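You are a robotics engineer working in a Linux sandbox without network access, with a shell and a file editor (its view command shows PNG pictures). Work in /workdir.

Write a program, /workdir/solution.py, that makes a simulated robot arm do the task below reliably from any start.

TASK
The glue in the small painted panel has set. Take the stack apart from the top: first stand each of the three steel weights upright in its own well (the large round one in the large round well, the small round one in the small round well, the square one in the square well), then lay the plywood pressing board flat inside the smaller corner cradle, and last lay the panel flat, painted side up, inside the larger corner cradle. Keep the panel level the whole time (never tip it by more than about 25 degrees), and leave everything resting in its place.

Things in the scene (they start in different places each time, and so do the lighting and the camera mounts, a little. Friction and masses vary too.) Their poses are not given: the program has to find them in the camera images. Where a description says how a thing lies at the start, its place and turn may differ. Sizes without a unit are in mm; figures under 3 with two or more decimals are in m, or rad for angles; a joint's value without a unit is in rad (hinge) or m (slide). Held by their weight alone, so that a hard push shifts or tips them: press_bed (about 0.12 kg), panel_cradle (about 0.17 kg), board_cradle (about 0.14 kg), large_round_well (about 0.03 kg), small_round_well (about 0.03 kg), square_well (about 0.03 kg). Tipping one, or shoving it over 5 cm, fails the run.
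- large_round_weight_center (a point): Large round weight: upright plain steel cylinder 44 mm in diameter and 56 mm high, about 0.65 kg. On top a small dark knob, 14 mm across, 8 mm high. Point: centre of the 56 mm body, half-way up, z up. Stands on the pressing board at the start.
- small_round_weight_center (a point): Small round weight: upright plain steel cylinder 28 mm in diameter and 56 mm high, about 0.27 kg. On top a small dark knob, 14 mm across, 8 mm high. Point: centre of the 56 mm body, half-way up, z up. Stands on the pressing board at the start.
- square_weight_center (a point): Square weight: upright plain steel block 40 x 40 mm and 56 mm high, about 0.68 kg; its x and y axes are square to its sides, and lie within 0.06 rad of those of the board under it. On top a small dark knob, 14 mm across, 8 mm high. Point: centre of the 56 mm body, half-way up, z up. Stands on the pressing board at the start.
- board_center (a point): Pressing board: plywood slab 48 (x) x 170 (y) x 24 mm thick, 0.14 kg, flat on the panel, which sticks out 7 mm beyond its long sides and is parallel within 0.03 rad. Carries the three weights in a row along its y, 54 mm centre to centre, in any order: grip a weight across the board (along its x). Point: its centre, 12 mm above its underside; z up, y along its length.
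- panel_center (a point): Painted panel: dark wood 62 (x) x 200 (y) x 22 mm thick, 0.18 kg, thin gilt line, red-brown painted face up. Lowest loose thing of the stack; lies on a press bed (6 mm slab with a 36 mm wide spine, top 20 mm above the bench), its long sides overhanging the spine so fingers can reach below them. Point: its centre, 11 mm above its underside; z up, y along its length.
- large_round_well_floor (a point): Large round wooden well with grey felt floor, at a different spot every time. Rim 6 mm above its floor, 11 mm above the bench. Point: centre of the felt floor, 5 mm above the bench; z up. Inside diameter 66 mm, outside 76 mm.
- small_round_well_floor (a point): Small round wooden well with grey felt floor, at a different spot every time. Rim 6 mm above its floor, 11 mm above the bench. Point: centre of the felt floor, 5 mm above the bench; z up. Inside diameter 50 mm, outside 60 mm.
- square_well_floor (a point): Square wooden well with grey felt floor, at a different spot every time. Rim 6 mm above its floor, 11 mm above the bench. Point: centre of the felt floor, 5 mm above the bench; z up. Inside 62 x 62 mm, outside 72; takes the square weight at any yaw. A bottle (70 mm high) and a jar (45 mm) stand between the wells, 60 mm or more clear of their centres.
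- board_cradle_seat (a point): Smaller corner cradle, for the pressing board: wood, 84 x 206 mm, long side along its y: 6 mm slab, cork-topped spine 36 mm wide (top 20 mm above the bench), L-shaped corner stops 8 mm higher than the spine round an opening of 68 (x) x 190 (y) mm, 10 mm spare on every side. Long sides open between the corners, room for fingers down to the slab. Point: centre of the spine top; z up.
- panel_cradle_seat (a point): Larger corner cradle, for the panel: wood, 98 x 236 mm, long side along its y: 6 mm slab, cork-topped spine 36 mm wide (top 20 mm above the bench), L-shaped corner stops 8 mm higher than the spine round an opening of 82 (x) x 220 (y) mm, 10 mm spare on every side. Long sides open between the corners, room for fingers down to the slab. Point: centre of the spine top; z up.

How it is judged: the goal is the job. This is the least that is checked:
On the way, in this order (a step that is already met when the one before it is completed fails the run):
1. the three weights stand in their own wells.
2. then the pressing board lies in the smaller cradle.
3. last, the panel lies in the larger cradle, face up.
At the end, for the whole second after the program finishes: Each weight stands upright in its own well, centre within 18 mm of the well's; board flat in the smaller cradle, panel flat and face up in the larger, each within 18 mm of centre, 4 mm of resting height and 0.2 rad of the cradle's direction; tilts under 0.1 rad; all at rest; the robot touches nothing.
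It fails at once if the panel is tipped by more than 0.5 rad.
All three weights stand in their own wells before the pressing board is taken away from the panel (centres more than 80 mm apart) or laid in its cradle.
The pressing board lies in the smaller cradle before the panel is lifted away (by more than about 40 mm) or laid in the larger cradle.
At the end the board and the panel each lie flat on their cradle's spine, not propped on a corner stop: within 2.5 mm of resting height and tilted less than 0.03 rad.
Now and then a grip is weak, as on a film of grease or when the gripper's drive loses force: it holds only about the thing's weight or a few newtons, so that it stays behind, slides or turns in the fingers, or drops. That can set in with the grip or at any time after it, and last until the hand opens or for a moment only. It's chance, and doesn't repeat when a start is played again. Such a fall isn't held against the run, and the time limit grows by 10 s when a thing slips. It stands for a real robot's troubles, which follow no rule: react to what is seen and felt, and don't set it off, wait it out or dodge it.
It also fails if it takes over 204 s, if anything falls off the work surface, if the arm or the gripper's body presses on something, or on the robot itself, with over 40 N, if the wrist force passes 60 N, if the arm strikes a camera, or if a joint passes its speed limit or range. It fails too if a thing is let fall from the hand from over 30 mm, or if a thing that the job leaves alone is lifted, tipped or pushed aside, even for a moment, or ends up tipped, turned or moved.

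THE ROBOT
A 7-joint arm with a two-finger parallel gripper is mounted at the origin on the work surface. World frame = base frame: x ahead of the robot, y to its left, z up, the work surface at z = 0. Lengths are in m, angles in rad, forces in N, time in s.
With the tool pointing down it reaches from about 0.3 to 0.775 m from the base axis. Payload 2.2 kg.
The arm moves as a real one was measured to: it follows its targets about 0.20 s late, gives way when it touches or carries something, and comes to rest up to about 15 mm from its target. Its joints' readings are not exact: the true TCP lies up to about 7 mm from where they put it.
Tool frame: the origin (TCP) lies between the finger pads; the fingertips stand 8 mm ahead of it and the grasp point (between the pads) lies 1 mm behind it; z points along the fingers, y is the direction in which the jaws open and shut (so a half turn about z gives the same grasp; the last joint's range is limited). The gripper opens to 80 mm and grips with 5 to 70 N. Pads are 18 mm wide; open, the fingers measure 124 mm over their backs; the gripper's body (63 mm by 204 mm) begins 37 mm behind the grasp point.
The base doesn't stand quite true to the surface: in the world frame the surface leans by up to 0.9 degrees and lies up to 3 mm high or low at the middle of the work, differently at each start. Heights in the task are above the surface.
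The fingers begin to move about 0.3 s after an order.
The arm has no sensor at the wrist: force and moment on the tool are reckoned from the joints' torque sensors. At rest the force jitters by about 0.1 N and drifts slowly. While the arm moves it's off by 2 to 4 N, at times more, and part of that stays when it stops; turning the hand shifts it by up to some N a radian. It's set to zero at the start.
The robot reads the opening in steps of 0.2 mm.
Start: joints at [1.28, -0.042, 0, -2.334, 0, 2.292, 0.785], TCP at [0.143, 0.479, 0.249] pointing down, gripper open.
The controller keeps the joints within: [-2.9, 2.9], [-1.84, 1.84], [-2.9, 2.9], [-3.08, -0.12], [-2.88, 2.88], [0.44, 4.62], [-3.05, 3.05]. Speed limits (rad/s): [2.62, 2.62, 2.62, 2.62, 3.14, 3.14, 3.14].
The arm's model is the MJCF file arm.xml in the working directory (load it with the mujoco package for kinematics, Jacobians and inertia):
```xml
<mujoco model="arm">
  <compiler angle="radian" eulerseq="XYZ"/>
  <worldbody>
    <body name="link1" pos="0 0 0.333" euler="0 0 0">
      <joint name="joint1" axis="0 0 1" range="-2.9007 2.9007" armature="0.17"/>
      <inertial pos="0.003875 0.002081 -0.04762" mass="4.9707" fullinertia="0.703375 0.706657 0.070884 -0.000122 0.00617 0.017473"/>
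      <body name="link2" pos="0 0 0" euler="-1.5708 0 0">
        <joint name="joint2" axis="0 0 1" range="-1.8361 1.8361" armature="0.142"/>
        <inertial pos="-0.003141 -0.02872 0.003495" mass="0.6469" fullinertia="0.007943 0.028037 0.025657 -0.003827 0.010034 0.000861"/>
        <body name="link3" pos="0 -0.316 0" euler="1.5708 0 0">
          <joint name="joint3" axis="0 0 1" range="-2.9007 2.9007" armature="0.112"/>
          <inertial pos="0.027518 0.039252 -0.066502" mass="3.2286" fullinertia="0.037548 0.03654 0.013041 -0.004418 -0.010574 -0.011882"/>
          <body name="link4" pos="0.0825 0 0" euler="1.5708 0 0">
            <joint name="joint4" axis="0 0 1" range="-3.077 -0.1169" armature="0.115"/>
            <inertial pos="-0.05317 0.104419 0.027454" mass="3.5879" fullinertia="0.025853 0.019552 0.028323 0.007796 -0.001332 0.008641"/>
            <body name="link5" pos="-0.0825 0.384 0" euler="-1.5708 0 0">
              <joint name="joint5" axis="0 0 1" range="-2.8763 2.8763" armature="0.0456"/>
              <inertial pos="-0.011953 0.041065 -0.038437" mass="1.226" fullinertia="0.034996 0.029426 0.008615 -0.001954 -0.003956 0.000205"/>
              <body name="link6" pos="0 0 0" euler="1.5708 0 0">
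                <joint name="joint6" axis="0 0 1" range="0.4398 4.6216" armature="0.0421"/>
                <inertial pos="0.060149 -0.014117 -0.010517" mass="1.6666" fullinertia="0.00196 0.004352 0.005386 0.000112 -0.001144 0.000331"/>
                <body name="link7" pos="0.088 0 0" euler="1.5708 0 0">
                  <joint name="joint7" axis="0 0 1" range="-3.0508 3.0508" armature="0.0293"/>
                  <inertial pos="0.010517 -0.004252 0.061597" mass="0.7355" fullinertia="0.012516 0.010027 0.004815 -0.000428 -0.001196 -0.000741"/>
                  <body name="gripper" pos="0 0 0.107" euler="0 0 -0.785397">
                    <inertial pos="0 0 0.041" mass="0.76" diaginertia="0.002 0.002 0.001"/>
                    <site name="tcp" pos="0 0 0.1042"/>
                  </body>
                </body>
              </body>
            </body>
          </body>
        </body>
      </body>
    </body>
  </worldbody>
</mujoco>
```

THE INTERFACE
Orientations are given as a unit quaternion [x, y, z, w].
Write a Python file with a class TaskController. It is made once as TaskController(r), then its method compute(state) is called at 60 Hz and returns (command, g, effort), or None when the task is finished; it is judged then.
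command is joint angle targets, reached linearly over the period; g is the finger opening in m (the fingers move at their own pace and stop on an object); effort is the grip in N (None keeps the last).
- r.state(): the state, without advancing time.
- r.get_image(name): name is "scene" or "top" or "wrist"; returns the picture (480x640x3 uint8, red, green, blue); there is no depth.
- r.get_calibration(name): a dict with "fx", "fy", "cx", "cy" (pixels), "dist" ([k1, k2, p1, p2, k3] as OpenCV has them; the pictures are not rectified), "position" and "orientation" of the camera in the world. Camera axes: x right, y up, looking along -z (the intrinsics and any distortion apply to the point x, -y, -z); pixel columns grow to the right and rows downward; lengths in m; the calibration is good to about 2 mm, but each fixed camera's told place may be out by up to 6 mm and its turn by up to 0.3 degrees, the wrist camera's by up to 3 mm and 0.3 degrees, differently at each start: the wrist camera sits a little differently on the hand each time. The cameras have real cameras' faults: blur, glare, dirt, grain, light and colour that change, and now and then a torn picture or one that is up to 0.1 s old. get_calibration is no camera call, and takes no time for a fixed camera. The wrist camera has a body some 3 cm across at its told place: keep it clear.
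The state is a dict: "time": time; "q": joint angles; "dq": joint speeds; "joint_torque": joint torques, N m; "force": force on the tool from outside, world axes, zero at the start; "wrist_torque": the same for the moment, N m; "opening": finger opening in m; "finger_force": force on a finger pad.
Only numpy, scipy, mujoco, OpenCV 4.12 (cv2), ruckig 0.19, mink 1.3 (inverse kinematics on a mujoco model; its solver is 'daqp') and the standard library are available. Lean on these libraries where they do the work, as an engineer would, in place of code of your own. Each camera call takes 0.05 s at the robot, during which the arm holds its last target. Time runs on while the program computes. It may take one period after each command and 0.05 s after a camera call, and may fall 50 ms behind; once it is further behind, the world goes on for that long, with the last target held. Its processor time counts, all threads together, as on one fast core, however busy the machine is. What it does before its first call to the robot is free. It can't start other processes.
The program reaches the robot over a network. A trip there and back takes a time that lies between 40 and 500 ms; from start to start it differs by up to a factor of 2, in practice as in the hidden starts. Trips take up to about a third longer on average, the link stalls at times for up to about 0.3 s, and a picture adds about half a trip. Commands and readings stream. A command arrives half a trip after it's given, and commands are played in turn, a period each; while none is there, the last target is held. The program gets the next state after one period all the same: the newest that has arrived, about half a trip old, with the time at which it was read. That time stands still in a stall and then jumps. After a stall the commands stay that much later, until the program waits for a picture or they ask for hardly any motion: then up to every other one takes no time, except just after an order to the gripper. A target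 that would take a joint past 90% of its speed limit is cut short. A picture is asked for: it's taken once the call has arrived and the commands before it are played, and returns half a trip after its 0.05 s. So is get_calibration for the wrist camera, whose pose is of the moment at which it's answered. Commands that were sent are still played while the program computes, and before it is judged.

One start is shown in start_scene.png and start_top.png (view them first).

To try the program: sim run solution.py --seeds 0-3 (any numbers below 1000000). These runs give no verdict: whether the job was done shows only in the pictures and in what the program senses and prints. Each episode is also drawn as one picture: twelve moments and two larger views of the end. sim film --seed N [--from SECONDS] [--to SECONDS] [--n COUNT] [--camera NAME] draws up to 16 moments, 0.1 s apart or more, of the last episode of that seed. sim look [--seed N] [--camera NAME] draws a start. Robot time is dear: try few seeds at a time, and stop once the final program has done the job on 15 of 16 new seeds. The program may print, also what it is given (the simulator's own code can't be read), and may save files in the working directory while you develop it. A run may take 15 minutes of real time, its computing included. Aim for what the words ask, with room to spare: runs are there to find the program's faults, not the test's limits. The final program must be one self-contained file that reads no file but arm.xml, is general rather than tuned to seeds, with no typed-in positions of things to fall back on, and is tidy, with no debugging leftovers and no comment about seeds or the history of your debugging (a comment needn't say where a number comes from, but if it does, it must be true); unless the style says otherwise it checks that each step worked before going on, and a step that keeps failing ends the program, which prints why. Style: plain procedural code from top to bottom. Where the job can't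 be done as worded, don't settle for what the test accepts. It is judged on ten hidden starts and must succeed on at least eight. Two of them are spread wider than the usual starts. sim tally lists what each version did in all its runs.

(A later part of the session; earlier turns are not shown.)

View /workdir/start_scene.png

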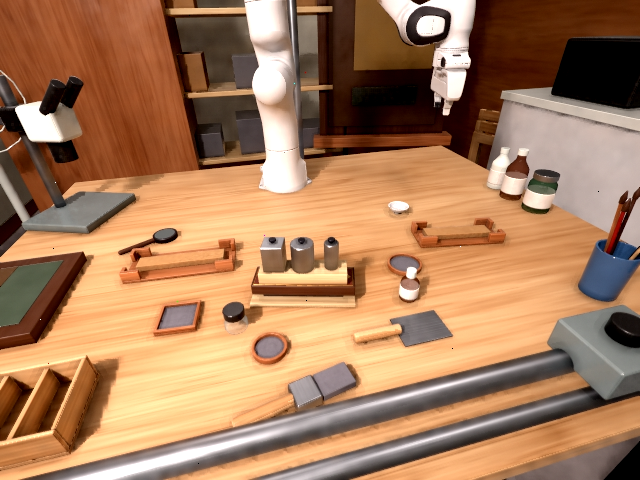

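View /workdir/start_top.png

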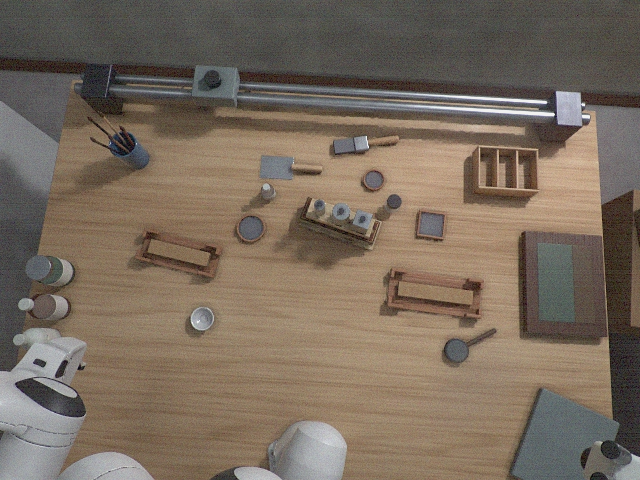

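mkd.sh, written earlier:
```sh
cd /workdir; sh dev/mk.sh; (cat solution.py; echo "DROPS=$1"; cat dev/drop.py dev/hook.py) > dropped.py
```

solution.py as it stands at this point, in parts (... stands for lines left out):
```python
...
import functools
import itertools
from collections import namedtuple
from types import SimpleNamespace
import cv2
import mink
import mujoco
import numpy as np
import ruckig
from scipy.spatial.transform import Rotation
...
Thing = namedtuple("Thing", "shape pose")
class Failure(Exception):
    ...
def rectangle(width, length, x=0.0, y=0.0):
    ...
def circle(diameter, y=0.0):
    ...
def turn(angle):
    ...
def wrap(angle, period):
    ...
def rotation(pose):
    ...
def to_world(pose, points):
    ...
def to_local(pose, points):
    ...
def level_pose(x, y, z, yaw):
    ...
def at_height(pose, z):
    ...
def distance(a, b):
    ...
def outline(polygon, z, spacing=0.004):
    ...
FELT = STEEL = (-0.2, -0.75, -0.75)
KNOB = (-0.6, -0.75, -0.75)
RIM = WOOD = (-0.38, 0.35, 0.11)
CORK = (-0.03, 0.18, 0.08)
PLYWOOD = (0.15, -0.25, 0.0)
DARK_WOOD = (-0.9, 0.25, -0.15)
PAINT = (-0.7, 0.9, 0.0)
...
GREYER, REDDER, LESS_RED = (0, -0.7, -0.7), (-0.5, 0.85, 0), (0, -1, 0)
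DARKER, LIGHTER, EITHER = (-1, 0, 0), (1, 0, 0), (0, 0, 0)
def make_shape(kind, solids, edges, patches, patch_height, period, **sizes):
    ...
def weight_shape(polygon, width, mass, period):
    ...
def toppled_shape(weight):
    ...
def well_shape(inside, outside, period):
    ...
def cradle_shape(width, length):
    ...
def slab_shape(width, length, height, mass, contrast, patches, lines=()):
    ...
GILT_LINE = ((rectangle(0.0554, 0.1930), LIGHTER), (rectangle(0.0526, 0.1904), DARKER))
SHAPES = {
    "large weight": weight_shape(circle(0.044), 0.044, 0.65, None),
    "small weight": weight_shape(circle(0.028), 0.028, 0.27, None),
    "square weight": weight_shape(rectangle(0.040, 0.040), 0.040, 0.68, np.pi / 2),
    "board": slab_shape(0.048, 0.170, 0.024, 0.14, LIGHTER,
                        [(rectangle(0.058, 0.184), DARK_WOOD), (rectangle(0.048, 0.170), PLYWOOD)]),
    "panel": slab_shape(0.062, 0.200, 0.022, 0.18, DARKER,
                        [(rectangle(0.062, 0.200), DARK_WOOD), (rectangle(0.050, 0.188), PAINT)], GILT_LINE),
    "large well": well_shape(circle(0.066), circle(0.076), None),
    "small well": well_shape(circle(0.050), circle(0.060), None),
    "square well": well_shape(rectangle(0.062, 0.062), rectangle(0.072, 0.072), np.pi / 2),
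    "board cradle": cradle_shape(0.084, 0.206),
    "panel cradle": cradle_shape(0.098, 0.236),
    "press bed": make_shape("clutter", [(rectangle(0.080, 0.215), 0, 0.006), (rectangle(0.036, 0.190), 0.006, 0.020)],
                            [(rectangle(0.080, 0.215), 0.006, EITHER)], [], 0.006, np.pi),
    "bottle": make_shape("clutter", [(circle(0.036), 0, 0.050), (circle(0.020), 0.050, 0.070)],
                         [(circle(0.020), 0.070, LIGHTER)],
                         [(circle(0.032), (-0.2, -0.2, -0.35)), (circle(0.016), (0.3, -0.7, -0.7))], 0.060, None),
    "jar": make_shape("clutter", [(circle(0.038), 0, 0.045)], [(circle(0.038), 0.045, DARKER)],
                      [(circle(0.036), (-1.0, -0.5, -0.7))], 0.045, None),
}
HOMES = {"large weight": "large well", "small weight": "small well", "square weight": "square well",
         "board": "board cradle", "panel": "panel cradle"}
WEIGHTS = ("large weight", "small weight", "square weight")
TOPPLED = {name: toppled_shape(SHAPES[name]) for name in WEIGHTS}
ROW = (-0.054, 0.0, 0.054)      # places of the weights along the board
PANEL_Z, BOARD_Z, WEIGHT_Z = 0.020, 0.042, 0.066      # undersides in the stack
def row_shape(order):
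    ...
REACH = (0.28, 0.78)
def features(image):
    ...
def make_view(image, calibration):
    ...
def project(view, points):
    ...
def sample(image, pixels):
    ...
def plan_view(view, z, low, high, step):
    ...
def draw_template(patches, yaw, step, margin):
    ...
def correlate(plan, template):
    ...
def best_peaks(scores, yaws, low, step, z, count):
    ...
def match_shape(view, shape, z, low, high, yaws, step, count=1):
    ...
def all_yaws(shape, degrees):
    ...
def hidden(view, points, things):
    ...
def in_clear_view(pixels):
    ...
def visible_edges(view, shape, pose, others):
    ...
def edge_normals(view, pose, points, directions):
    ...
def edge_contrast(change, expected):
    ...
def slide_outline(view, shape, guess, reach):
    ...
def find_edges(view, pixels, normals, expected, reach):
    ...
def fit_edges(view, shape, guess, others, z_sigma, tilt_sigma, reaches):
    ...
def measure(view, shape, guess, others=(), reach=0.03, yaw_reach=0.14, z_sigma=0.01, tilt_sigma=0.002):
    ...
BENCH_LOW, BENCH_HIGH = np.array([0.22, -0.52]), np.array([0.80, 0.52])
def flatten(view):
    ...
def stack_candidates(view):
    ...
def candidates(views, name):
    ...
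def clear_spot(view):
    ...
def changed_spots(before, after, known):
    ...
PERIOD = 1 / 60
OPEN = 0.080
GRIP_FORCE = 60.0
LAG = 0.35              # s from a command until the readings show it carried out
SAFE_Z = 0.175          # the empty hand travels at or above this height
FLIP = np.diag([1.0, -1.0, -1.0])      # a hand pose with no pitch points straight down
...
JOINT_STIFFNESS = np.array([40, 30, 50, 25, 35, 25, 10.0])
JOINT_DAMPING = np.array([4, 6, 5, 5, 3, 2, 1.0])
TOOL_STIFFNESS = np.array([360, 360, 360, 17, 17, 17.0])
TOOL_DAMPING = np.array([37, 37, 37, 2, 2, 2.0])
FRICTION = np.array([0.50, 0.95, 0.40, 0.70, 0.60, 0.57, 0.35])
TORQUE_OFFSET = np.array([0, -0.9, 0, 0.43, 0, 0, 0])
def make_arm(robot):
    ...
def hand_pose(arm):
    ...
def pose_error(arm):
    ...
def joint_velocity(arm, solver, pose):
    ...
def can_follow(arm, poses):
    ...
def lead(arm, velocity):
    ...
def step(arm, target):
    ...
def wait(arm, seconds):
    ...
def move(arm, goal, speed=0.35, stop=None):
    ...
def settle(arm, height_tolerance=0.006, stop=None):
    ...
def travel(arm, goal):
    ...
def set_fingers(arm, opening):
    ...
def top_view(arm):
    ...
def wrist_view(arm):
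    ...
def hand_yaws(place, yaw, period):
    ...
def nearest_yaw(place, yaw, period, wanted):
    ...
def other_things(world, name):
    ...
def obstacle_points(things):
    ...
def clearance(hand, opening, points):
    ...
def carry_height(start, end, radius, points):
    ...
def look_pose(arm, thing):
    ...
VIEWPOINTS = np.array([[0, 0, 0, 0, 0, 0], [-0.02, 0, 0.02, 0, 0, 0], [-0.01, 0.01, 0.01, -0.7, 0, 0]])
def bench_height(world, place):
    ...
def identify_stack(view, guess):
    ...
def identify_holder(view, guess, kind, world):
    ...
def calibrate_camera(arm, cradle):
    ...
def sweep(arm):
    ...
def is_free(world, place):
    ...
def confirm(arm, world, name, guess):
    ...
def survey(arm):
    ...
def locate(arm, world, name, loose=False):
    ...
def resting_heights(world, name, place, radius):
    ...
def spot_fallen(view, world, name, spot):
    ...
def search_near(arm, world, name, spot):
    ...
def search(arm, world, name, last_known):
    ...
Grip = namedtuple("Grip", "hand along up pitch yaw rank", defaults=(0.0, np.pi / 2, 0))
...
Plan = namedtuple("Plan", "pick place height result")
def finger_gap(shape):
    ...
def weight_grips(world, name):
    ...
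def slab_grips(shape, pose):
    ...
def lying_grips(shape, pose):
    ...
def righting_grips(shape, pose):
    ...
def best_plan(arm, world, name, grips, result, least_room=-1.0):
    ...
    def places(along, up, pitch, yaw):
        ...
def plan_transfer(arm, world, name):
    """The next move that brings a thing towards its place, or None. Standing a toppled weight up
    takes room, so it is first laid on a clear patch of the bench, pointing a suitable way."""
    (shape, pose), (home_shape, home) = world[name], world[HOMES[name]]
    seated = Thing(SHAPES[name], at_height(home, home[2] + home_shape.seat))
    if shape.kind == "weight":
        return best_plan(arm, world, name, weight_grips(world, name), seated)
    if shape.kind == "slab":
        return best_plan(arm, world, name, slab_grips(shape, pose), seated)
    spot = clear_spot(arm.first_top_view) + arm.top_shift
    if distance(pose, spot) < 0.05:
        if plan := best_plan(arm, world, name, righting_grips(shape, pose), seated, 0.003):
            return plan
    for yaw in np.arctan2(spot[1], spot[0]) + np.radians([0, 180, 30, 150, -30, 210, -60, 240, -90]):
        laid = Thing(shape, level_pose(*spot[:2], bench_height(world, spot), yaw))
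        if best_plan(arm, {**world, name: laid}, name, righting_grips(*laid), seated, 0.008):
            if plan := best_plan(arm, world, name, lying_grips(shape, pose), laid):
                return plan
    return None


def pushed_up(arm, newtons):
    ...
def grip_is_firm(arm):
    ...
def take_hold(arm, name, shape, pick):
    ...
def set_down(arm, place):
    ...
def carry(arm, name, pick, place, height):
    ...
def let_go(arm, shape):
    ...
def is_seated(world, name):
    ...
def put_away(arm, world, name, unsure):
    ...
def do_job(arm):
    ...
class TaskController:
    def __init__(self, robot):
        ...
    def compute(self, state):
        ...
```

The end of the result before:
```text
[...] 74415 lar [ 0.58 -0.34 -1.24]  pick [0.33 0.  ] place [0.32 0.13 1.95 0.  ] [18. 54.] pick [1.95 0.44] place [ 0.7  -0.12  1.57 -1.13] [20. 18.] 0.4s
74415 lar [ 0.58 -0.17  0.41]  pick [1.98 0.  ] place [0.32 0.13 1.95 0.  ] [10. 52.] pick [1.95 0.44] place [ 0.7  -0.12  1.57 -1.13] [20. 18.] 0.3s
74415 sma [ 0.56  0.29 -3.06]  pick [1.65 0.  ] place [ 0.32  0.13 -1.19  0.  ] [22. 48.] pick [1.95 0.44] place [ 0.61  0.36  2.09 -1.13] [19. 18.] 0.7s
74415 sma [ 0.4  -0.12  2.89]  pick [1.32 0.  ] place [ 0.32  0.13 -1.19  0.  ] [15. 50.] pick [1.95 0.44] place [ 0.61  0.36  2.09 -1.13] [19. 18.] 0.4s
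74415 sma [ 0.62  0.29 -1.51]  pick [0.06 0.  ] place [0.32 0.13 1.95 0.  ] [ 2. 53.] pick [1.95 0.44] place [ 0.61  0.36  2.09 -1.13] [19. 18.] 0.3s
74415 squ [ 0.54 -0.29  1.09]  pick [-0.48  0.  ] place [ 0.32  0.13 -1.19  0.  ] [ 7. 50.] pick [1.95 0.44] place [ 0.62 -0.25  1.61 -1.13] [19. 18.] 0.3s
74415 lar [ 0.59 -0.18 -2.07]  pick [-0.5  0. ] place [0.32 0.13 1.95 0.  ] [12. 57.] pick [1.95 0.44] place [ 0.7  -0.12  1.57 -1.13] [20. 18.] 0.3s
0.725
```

```bash
cd /workdir; sed -i 's/lying_grips(shape, pose), laid)/lying_grips(shape, pose), laid, -0.012)/' dev/part2.py; sh dev/mkd.sh "{'small weight':((.52,.12),.045,.75),'board':(.7,None,0)}"; sim run dropped.py --seeds 1; cp data/run_79337.pkl data/run_d2.pkl; python dev/show.py d2 22 220
```

View /workdir/pics/m.png

```text
seed 1: stopped at 205.27 s: the program took too long in real time, or broke the connection (205.27 s, 15.78 s of it while the program computed)
  peaks (forces smoothed over 0.04 s; joint_speed as a share of its limit): {'wrist_N': 10.18, 'joint_speed': 0.62}
  printed:
    data/run_79337.pkl
    the small weight slipped out of the fingers
     94.9 s: the small weight rests in the small well
    124.4 s: the large weight rests in the large well
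    142.4 s: the square weight rests in the square well
    poor grip on the board: 48 mm, 8 N
    the board slipped out of the fingers
    187.1 s: the board rests in the board cradle
    204.9 s: the panel rests in the panel cradle
    done
    camera shift [ 1.  -1.7]
seed 1 drawn, picture: /workdir/pics/film_31_1.png
1 run
 6  23.9 large well     [634.9 -62.2   4.3   0.   -0.    0. ] d [ 12.9 -13.2  -2.5   0. ] 0.85 0.74 0.85/0.74 0.63/0.40 0.75/0.44
 7  26.2 square well    [625.7 145.8   4.1 244.5  -0.    0. ] d [ 12.7  -9.2  -2.5 -17.3] 0.87 0.87 0.79/0.40 0.54/0.32 0.87/0.87
 8  28.9 small weight   [435.3 432.4  72.2  -0.    0.    0. ] d [  -0.2    3.1   -0.2 -294.8] 0.71 0.70 
10  48.5 top small weight [519.3 121.2   9.  260.8  -0.   -0. ] d [ 1.8  2.3  2.4 -1. ] 0.70 0.88 0.46/0.48 0.17/0.00 0.70/0.88 0.23/0.00
11  50.3 top small weight [518.1 123.5   8.2 262.8  -0.   -0. ] d [-1.1  2.3 -0.8  2. ] 0.67 0.95 
12  63.4 top small weight [405.1 136.    6.1 336.1  -0.   -0. ] d [-0.4  0.1 -0.5 12.8] 0.69 0.83 
13  81.9 small weight   [ 558.  -169.2    8.5   -0.     0.     0. ] d [ 3.   7.  -1.4  0. ] 0.54 0.65 
14  83.3 small well     [ 555.6 -176.8    3.     0.     0.     0. ] d [ 0.6 -0.6 -1.9  0. ] 0.77 0.80 
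15  94.9 small weight   [ 554.9 -177.6    6.4   -0.     0.     0. ] d [-0.8 -0.8 -1.6 -0. ] 0.49 0.84 
16  97.8 large weight   [451.5 378.6  70.7  -0.    0.    0. ] d [   0.3    0.9   -1.6 -294.8] 0.66 1.00 
17 111.2 large weight   [635.2 -62.2   9.1   0.    0.    0. ] d [ 0.3  0.  -0.2 -0. ] 0.57 0.80 
18 112.7 large well     [635.2 -62.8   3.7   0.    0.    0. ] d [ 0.3 -0.6 -0.6 -0. ] 0.79 0.84 
19 124.4 large weight   [635.6 -62.8   8.5   0.    0.    0.1] d [ 0.4  0.1 -0.2 -0. ] 0.57 0.86 
20 126.9 square weight  [467.8 327.3  70.5 335.3   0.    0. ] d [ 0.9  1.3 -1.9 40.6] 0.84 0.96 
21 128.9 square well    [626.  144.6   3.  242.7  -0.    0. ] d [ 0.3 -1.3 -1.1 -1.8] 0.87 0.99 
22 142.4 square weight  [627.3 143.8   7.7 252.6  -0.    0. ] d [ 1.4 -0.8 -0.3  9.9] 0.55 0.98 
23 144.7 board          [452.4 379.1  48.  297.7   0.   -0. ] d [ 1.3  1.4 -0.3  2.9] 0.62 0.91 
24 151.5 board          [455.7 379.7  48.4 290.8   0.    0.1] d [ 3.2  0.7  0.3 -6.8] 0.58 0.96 
26 167.8 board          [ 435.2   13.9   14.8   27.9 -115.9 -182.6] d [ -1.3  -9.  -19.8  27.9] 0.46 1.00 0.38/1.00 0.34/0.00 0.44/1.00 0.37/0.00 0.46/1.00 0.41/0.27
27 170.9 board          [ 438.2   19.1   23.5   60.4 -232.9 -216. ] d [ 3.   5.2  8.6 32.4] 0.40 1.00 
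28 172.8 board cradle   [ 435.6 -110.2    6.    37.6   -0.1   -0. ] d [-0.8 -1.1 -0.6 24.9] 0.49 0.88 
29 187.1 board          [ 434.  -107.7   26.8    6.5   -0.1   -0. ] d [ -1.6   2.5   0.8 -31.1] 0.56 1.00 
30 189.9 panel          [451.4 382.   25.3 281.1   0.    0.1] d [  0.2   4.4  -1.1 -13.7] 0.83 1.00 
31 204.9 panel          [ 515.1 -386.5   26.5  -39.8    0.    -0.3] d [-1.1 -0.7 -0.8  2.1] 0.52 0.96 
28.9 take_hold ['small weight', array([ 435.3,  432.4,  111.2, 1865.6,    0. ,    0. ])] hand [ 436.8  428.   206.1 1570.    -2.3    0.5]
32.4 carry ['small weight', array([ 435.3,  432.4,  111.2, 1865.6,    0. ,    0. ]), array([ 552.7, -175.4,   48.9, 1832.6,    0. ,    0. ])] hand [ 435.3  431.8  110.9 1868.2   -1.     4.3]
42.0 let_go [] hand [ 520.3  119.1  161.3 1870.8    4.2   -3.8]
50.3 take_hold ['small weight', array([ 518.1,  123.5,   24.2, 1833.6,    0. ,    0. ])] hand [ 519.7   64.2  172.8 1572.3    5.     1.8]
54.7 carry ['small weight', array([ 518.1,  123.5,   24.2, 1833.6,    0. ,    0. ]), array([ 403.1,  135. ,   22.6, 1894. ,    0. ,    0. ])] hand [ 518.8  123.4   24.6 1837.6    0.8    3.4]
60.0 let_go [] hand [ 405.9  135.8   25.2 1897.     0.1   -7.7]
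63.4 take_hold ['small weight', array([ 402.1,  144.5,   23.1, 1906.9,  610.9,    0. ])] hand [ 423.1   82.   175.8 1896.7    4.8    0.1]
68.6 carry ['small weight', array([ 402.1,  144.5,   23.1, 1906.9,  610.9,    0. ]), array([ 552.7, -175.4,   46.9, 1832.6, -959.9,    0. ])] hand [ 403.   144.5   23.7 1902.6  607.3    4. ]
76.9 let_go [] hand [ 554.1 -175.5   36.6 1832.4 -950.     3.7]
83.3 take_hold ['small weight', array([ 558. , -169.2,   47.5, 1570.8,    0. ,    0. ])] hand [ 565.  -208.5  179.6 1829.    -7.7   -5.8]
88.3 carry ['small weight', array([ 558. , -169.2,   47.5, 1570.8,    0. ,    0. ]), array([ 553.3, -176.1,   47. , 1570.8,    0. ,    0. ])] hand [ 558.5 -169.1   48.8 1567.7   -8.6   -0.4]
92.0 let_go [] hand [ 554.9 -176.5   48.8 1568.7   -7.8   -2.8]
97.8 take_hold ['large weight', array([ 451.5,  378.6,  109.7, 1865.6,    0. ,    0. ])] hand [ 452.1  377.6  206.2 1568.3   -7.6    4.4]
101.3 carry ['large weight', array([ 451.5,  378.6,  109.7, 1865.6,    0. ,    0. ]), array([ 632.4,  -62. ,   48.3, 1570.8,    0. ,    0. ])] hand [ 451.2  377.9  109.3 1864.1   -6.4    6.1]
108.4 let_go [] hand [ 634.4  -61.8   54.2 1568.    -5.5   -2.1]
112.7 take_hold ['large weight', array([ 635.2,  -62.2,   48.1, 1570.8,    0. ,    0. ])] hand [ 633.7  -96.6  178.9 1569.7   -8.6   -2.5]
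117.2 carry ['large weight', array([ 635.2,  -62.2,   48.1, 1570.8,    0. ,    0. ]), array([ 632.7,  -62.6,   47.7, 1570.8,    0. ,    0. ])] hand [ 635.6  -62.5   50.7 1568.1   -8.9    0.6]
121.3 let_go [] hand [ 634.5  -62.7   50.5 1567.6   -8.6   -1.2]
128.9 take_hold ['square weight', array([ 467.8,  327.3,  109.5, 1906.1,    0. ,    0. ])] hand [ 626.4  112.3  178.8 1570.3   -7.    -0.6]
133.3 carry ['square weight', array([ 467.8,  327.3,  109.5, 1906.1,    0. ,    0. ]), array([ 623.5,  144. ,   47. , 1813.5,    0. ,    0. ])] hand [ 467.9  326.8  109.1 1904.3   -4.8    4. ]
139.3 let_go [] hand [ 626.2  144.3   46.5 1810.9   -4.5    0. ]
144.7 take_hold ['board', array([ 452.4,  379.1,   67. , 1868.5,    0. ,    0. ])] hand [ 450.6  384.9  237.6 1862.5   -7.3   -0.8]
148.5 let_go [] hand [ 453.3  378.8   67.9 1864.6   -3.7    3.7]
151.5 take_hold ['board', array([ 455.7,  379.7,   67.4, 1861.6,   -0.1,    0. ])] hand [ 449.2  386.5  240.3 1871.8   -7.2   -2. ]
155.9 carry ['board', array([ 455.7,  379.7,   67.4, 1861.6,   -0.1,    0. ]), array([ 434. , -108.5,   45.7, 1583.5,    0. ,    0. ])] hand [ 455.8  379.7   68.9 1858.6   -3.4    3.5]
159.8 let_go [] hand [ 434.8 -107.9  117.4 1583.7   -3.6    1.4]
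172.8 take_hold ['board', array([ 434.6,   22.1,   37.7, 1631.2,  210.1, -238.2])] hand [ 435.9 -100.2  189.6 1584.5   -3.8    3. ]
177.7 carry ['board', array([ 434.6,   22.1,   37.7, 1631.2,  210.1, -238.2]), array([ 433.2, -109.6,   41. , 1608.4,    0. ,    0. ])] hand [ 435.3   21.7   37.8 1628.3  213.5 -237.1]
183.9 let_go [] hand [ 435.3 -109.6   38.9 1605.5    2.    -7.7]
189.9 take_hold ['panel', array([ 451.4,  382. ,   38.3, 1851.9,   -0.1,    0. ])] hand [ 450.5  384.8  214.3 1868.    -0.2   -1.9]
193.7 carry ['panel', array([ 451.4,  382. ,   38.3, 1851.9,   -0.1,    0. ]), array([ 514.2, -384.4,   40.3, 1529. ,    0. ,    0. ])] hand [ 452.   381.9   39.  1854.7    0.7    2.7]
201.3 let_go [] hand [ 515.4 -385.2   39.3 1529.1    1.5    0.9]
```

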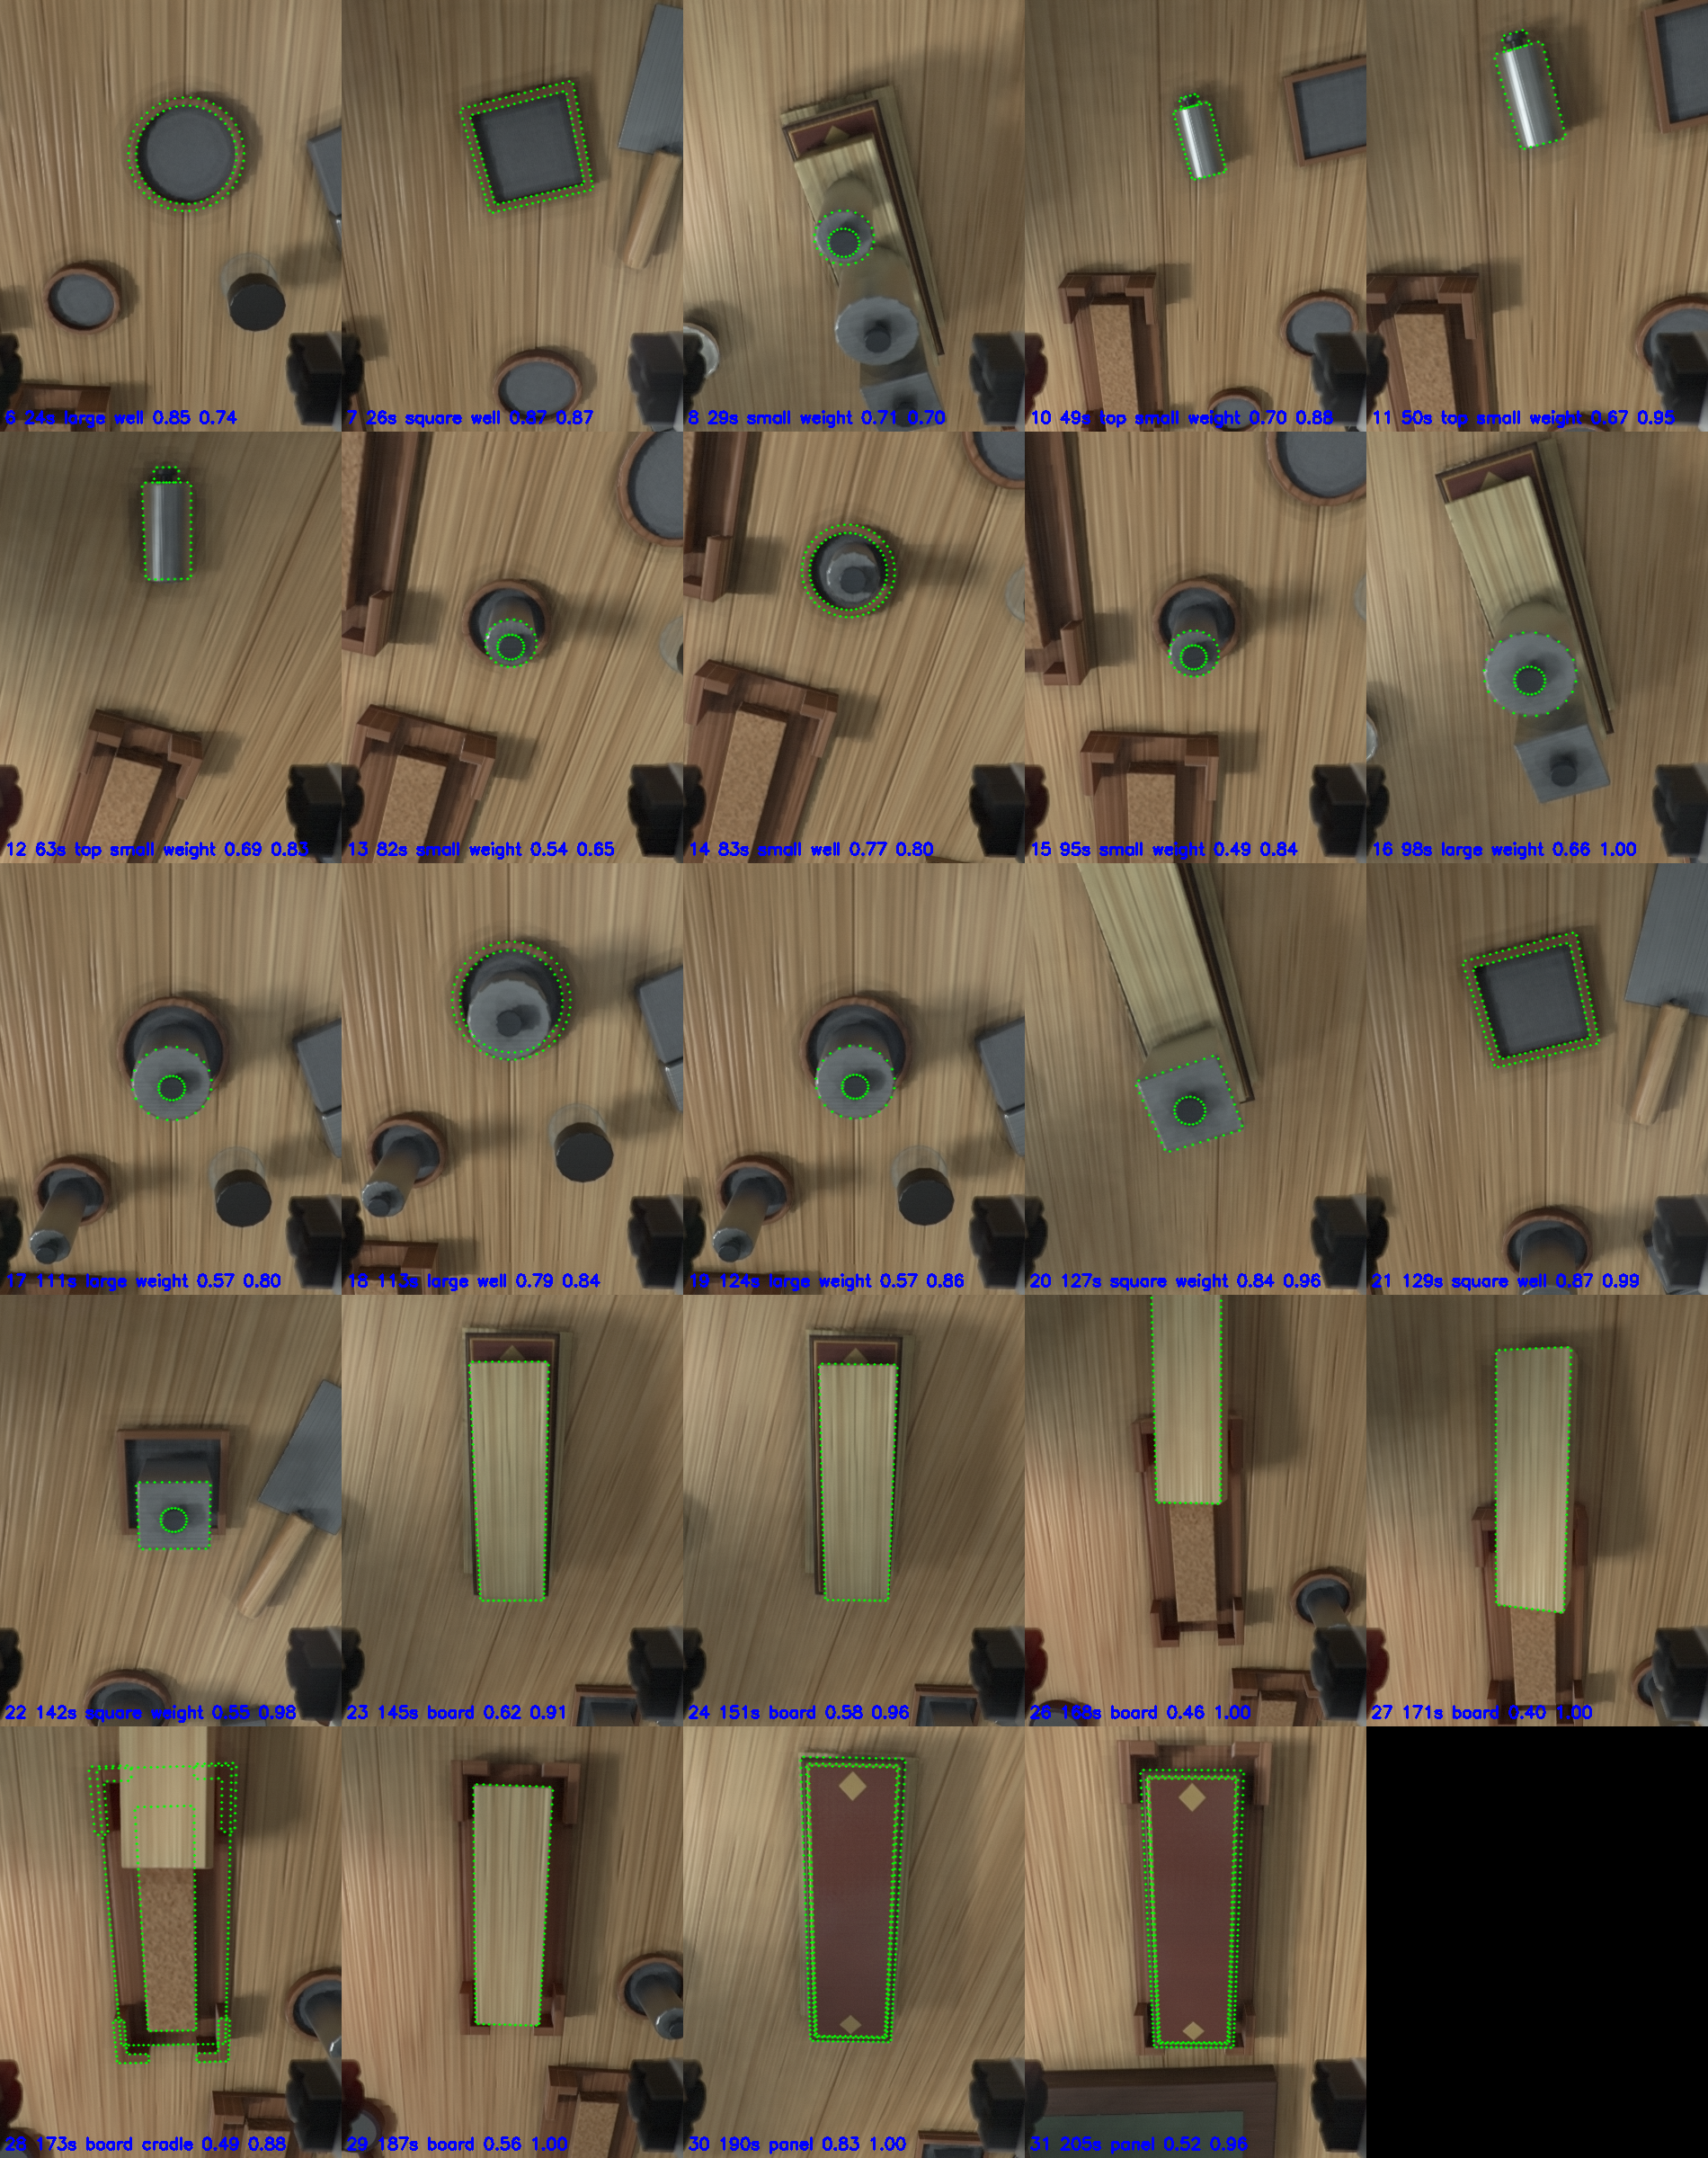

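```bash
cd /workdir; sim tally | tail -20; python dev/show.py d2 66 82 >/dev/null; cp pics/p.png pics/p1.png; python dev/show.py d2 98 124 > /dev/null; cp pics/p.png pics/p2.png;python -c "
import cv2,numpy as np
cv2.imwrite('pics/p.png',np.vstack([cv2.imread(f'pics/p{i}.png')[np.r_[0:660,880:1320]] for i in (1,2)]))"; sim film --seed 1 --from 66 --to 79 --n 12 --camera wrist
```

View /workdir/pics/p.png

```text
version 1, dev/p0.py: 1 runs, on seeds 1; peak wrist force 0 N, highest fall 0 mm, largest shift of a thing to be left alone 0 mm
version 2, dev/p1.py: 16 runs, on seeds 0-15; peak wrist force 0 N, highest fall 0 mm, largest shift of a thing to be left alone 0 mm
version 3, dev/p2.py: 4 runs, on seeds 0-2,11; peak wrist force 4 N, highest fall 0 mm, largest shift of a thing to be left alone 0 mm
version 4, logged.py: 1 runs, on seeds 2; peak wrist force 15 N, highest fall 0 mm, largest shift of a thing to be left alone 0 mm
version 5, logged.py: 1 runs, on seeds 2; peak wrist force 10 N, highest fall 0 mm, largest shift of a thing to be left alone 0 mm
version 6, logged.py: 6 runs, on seeds 0-1,3-6; peak wrist force 11 N, highest fall 0 mm, largest shift of a thing to be left alone 0 mm
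version 7, dropped.py: 1 runs, on seeds 6; peak wrist force 10 N, highest fall 71 mm, largest shift of a thing to be left alone 1 mm
version 8, dropped.py: 1 runs, on seeds 1; peak wrist force 10 N, highest fall 43 mm, largest shift of a thing to be left alone 0 mm
The program as it stands hasn't run.
picture: /workdir/pics/part_0_1.png
```

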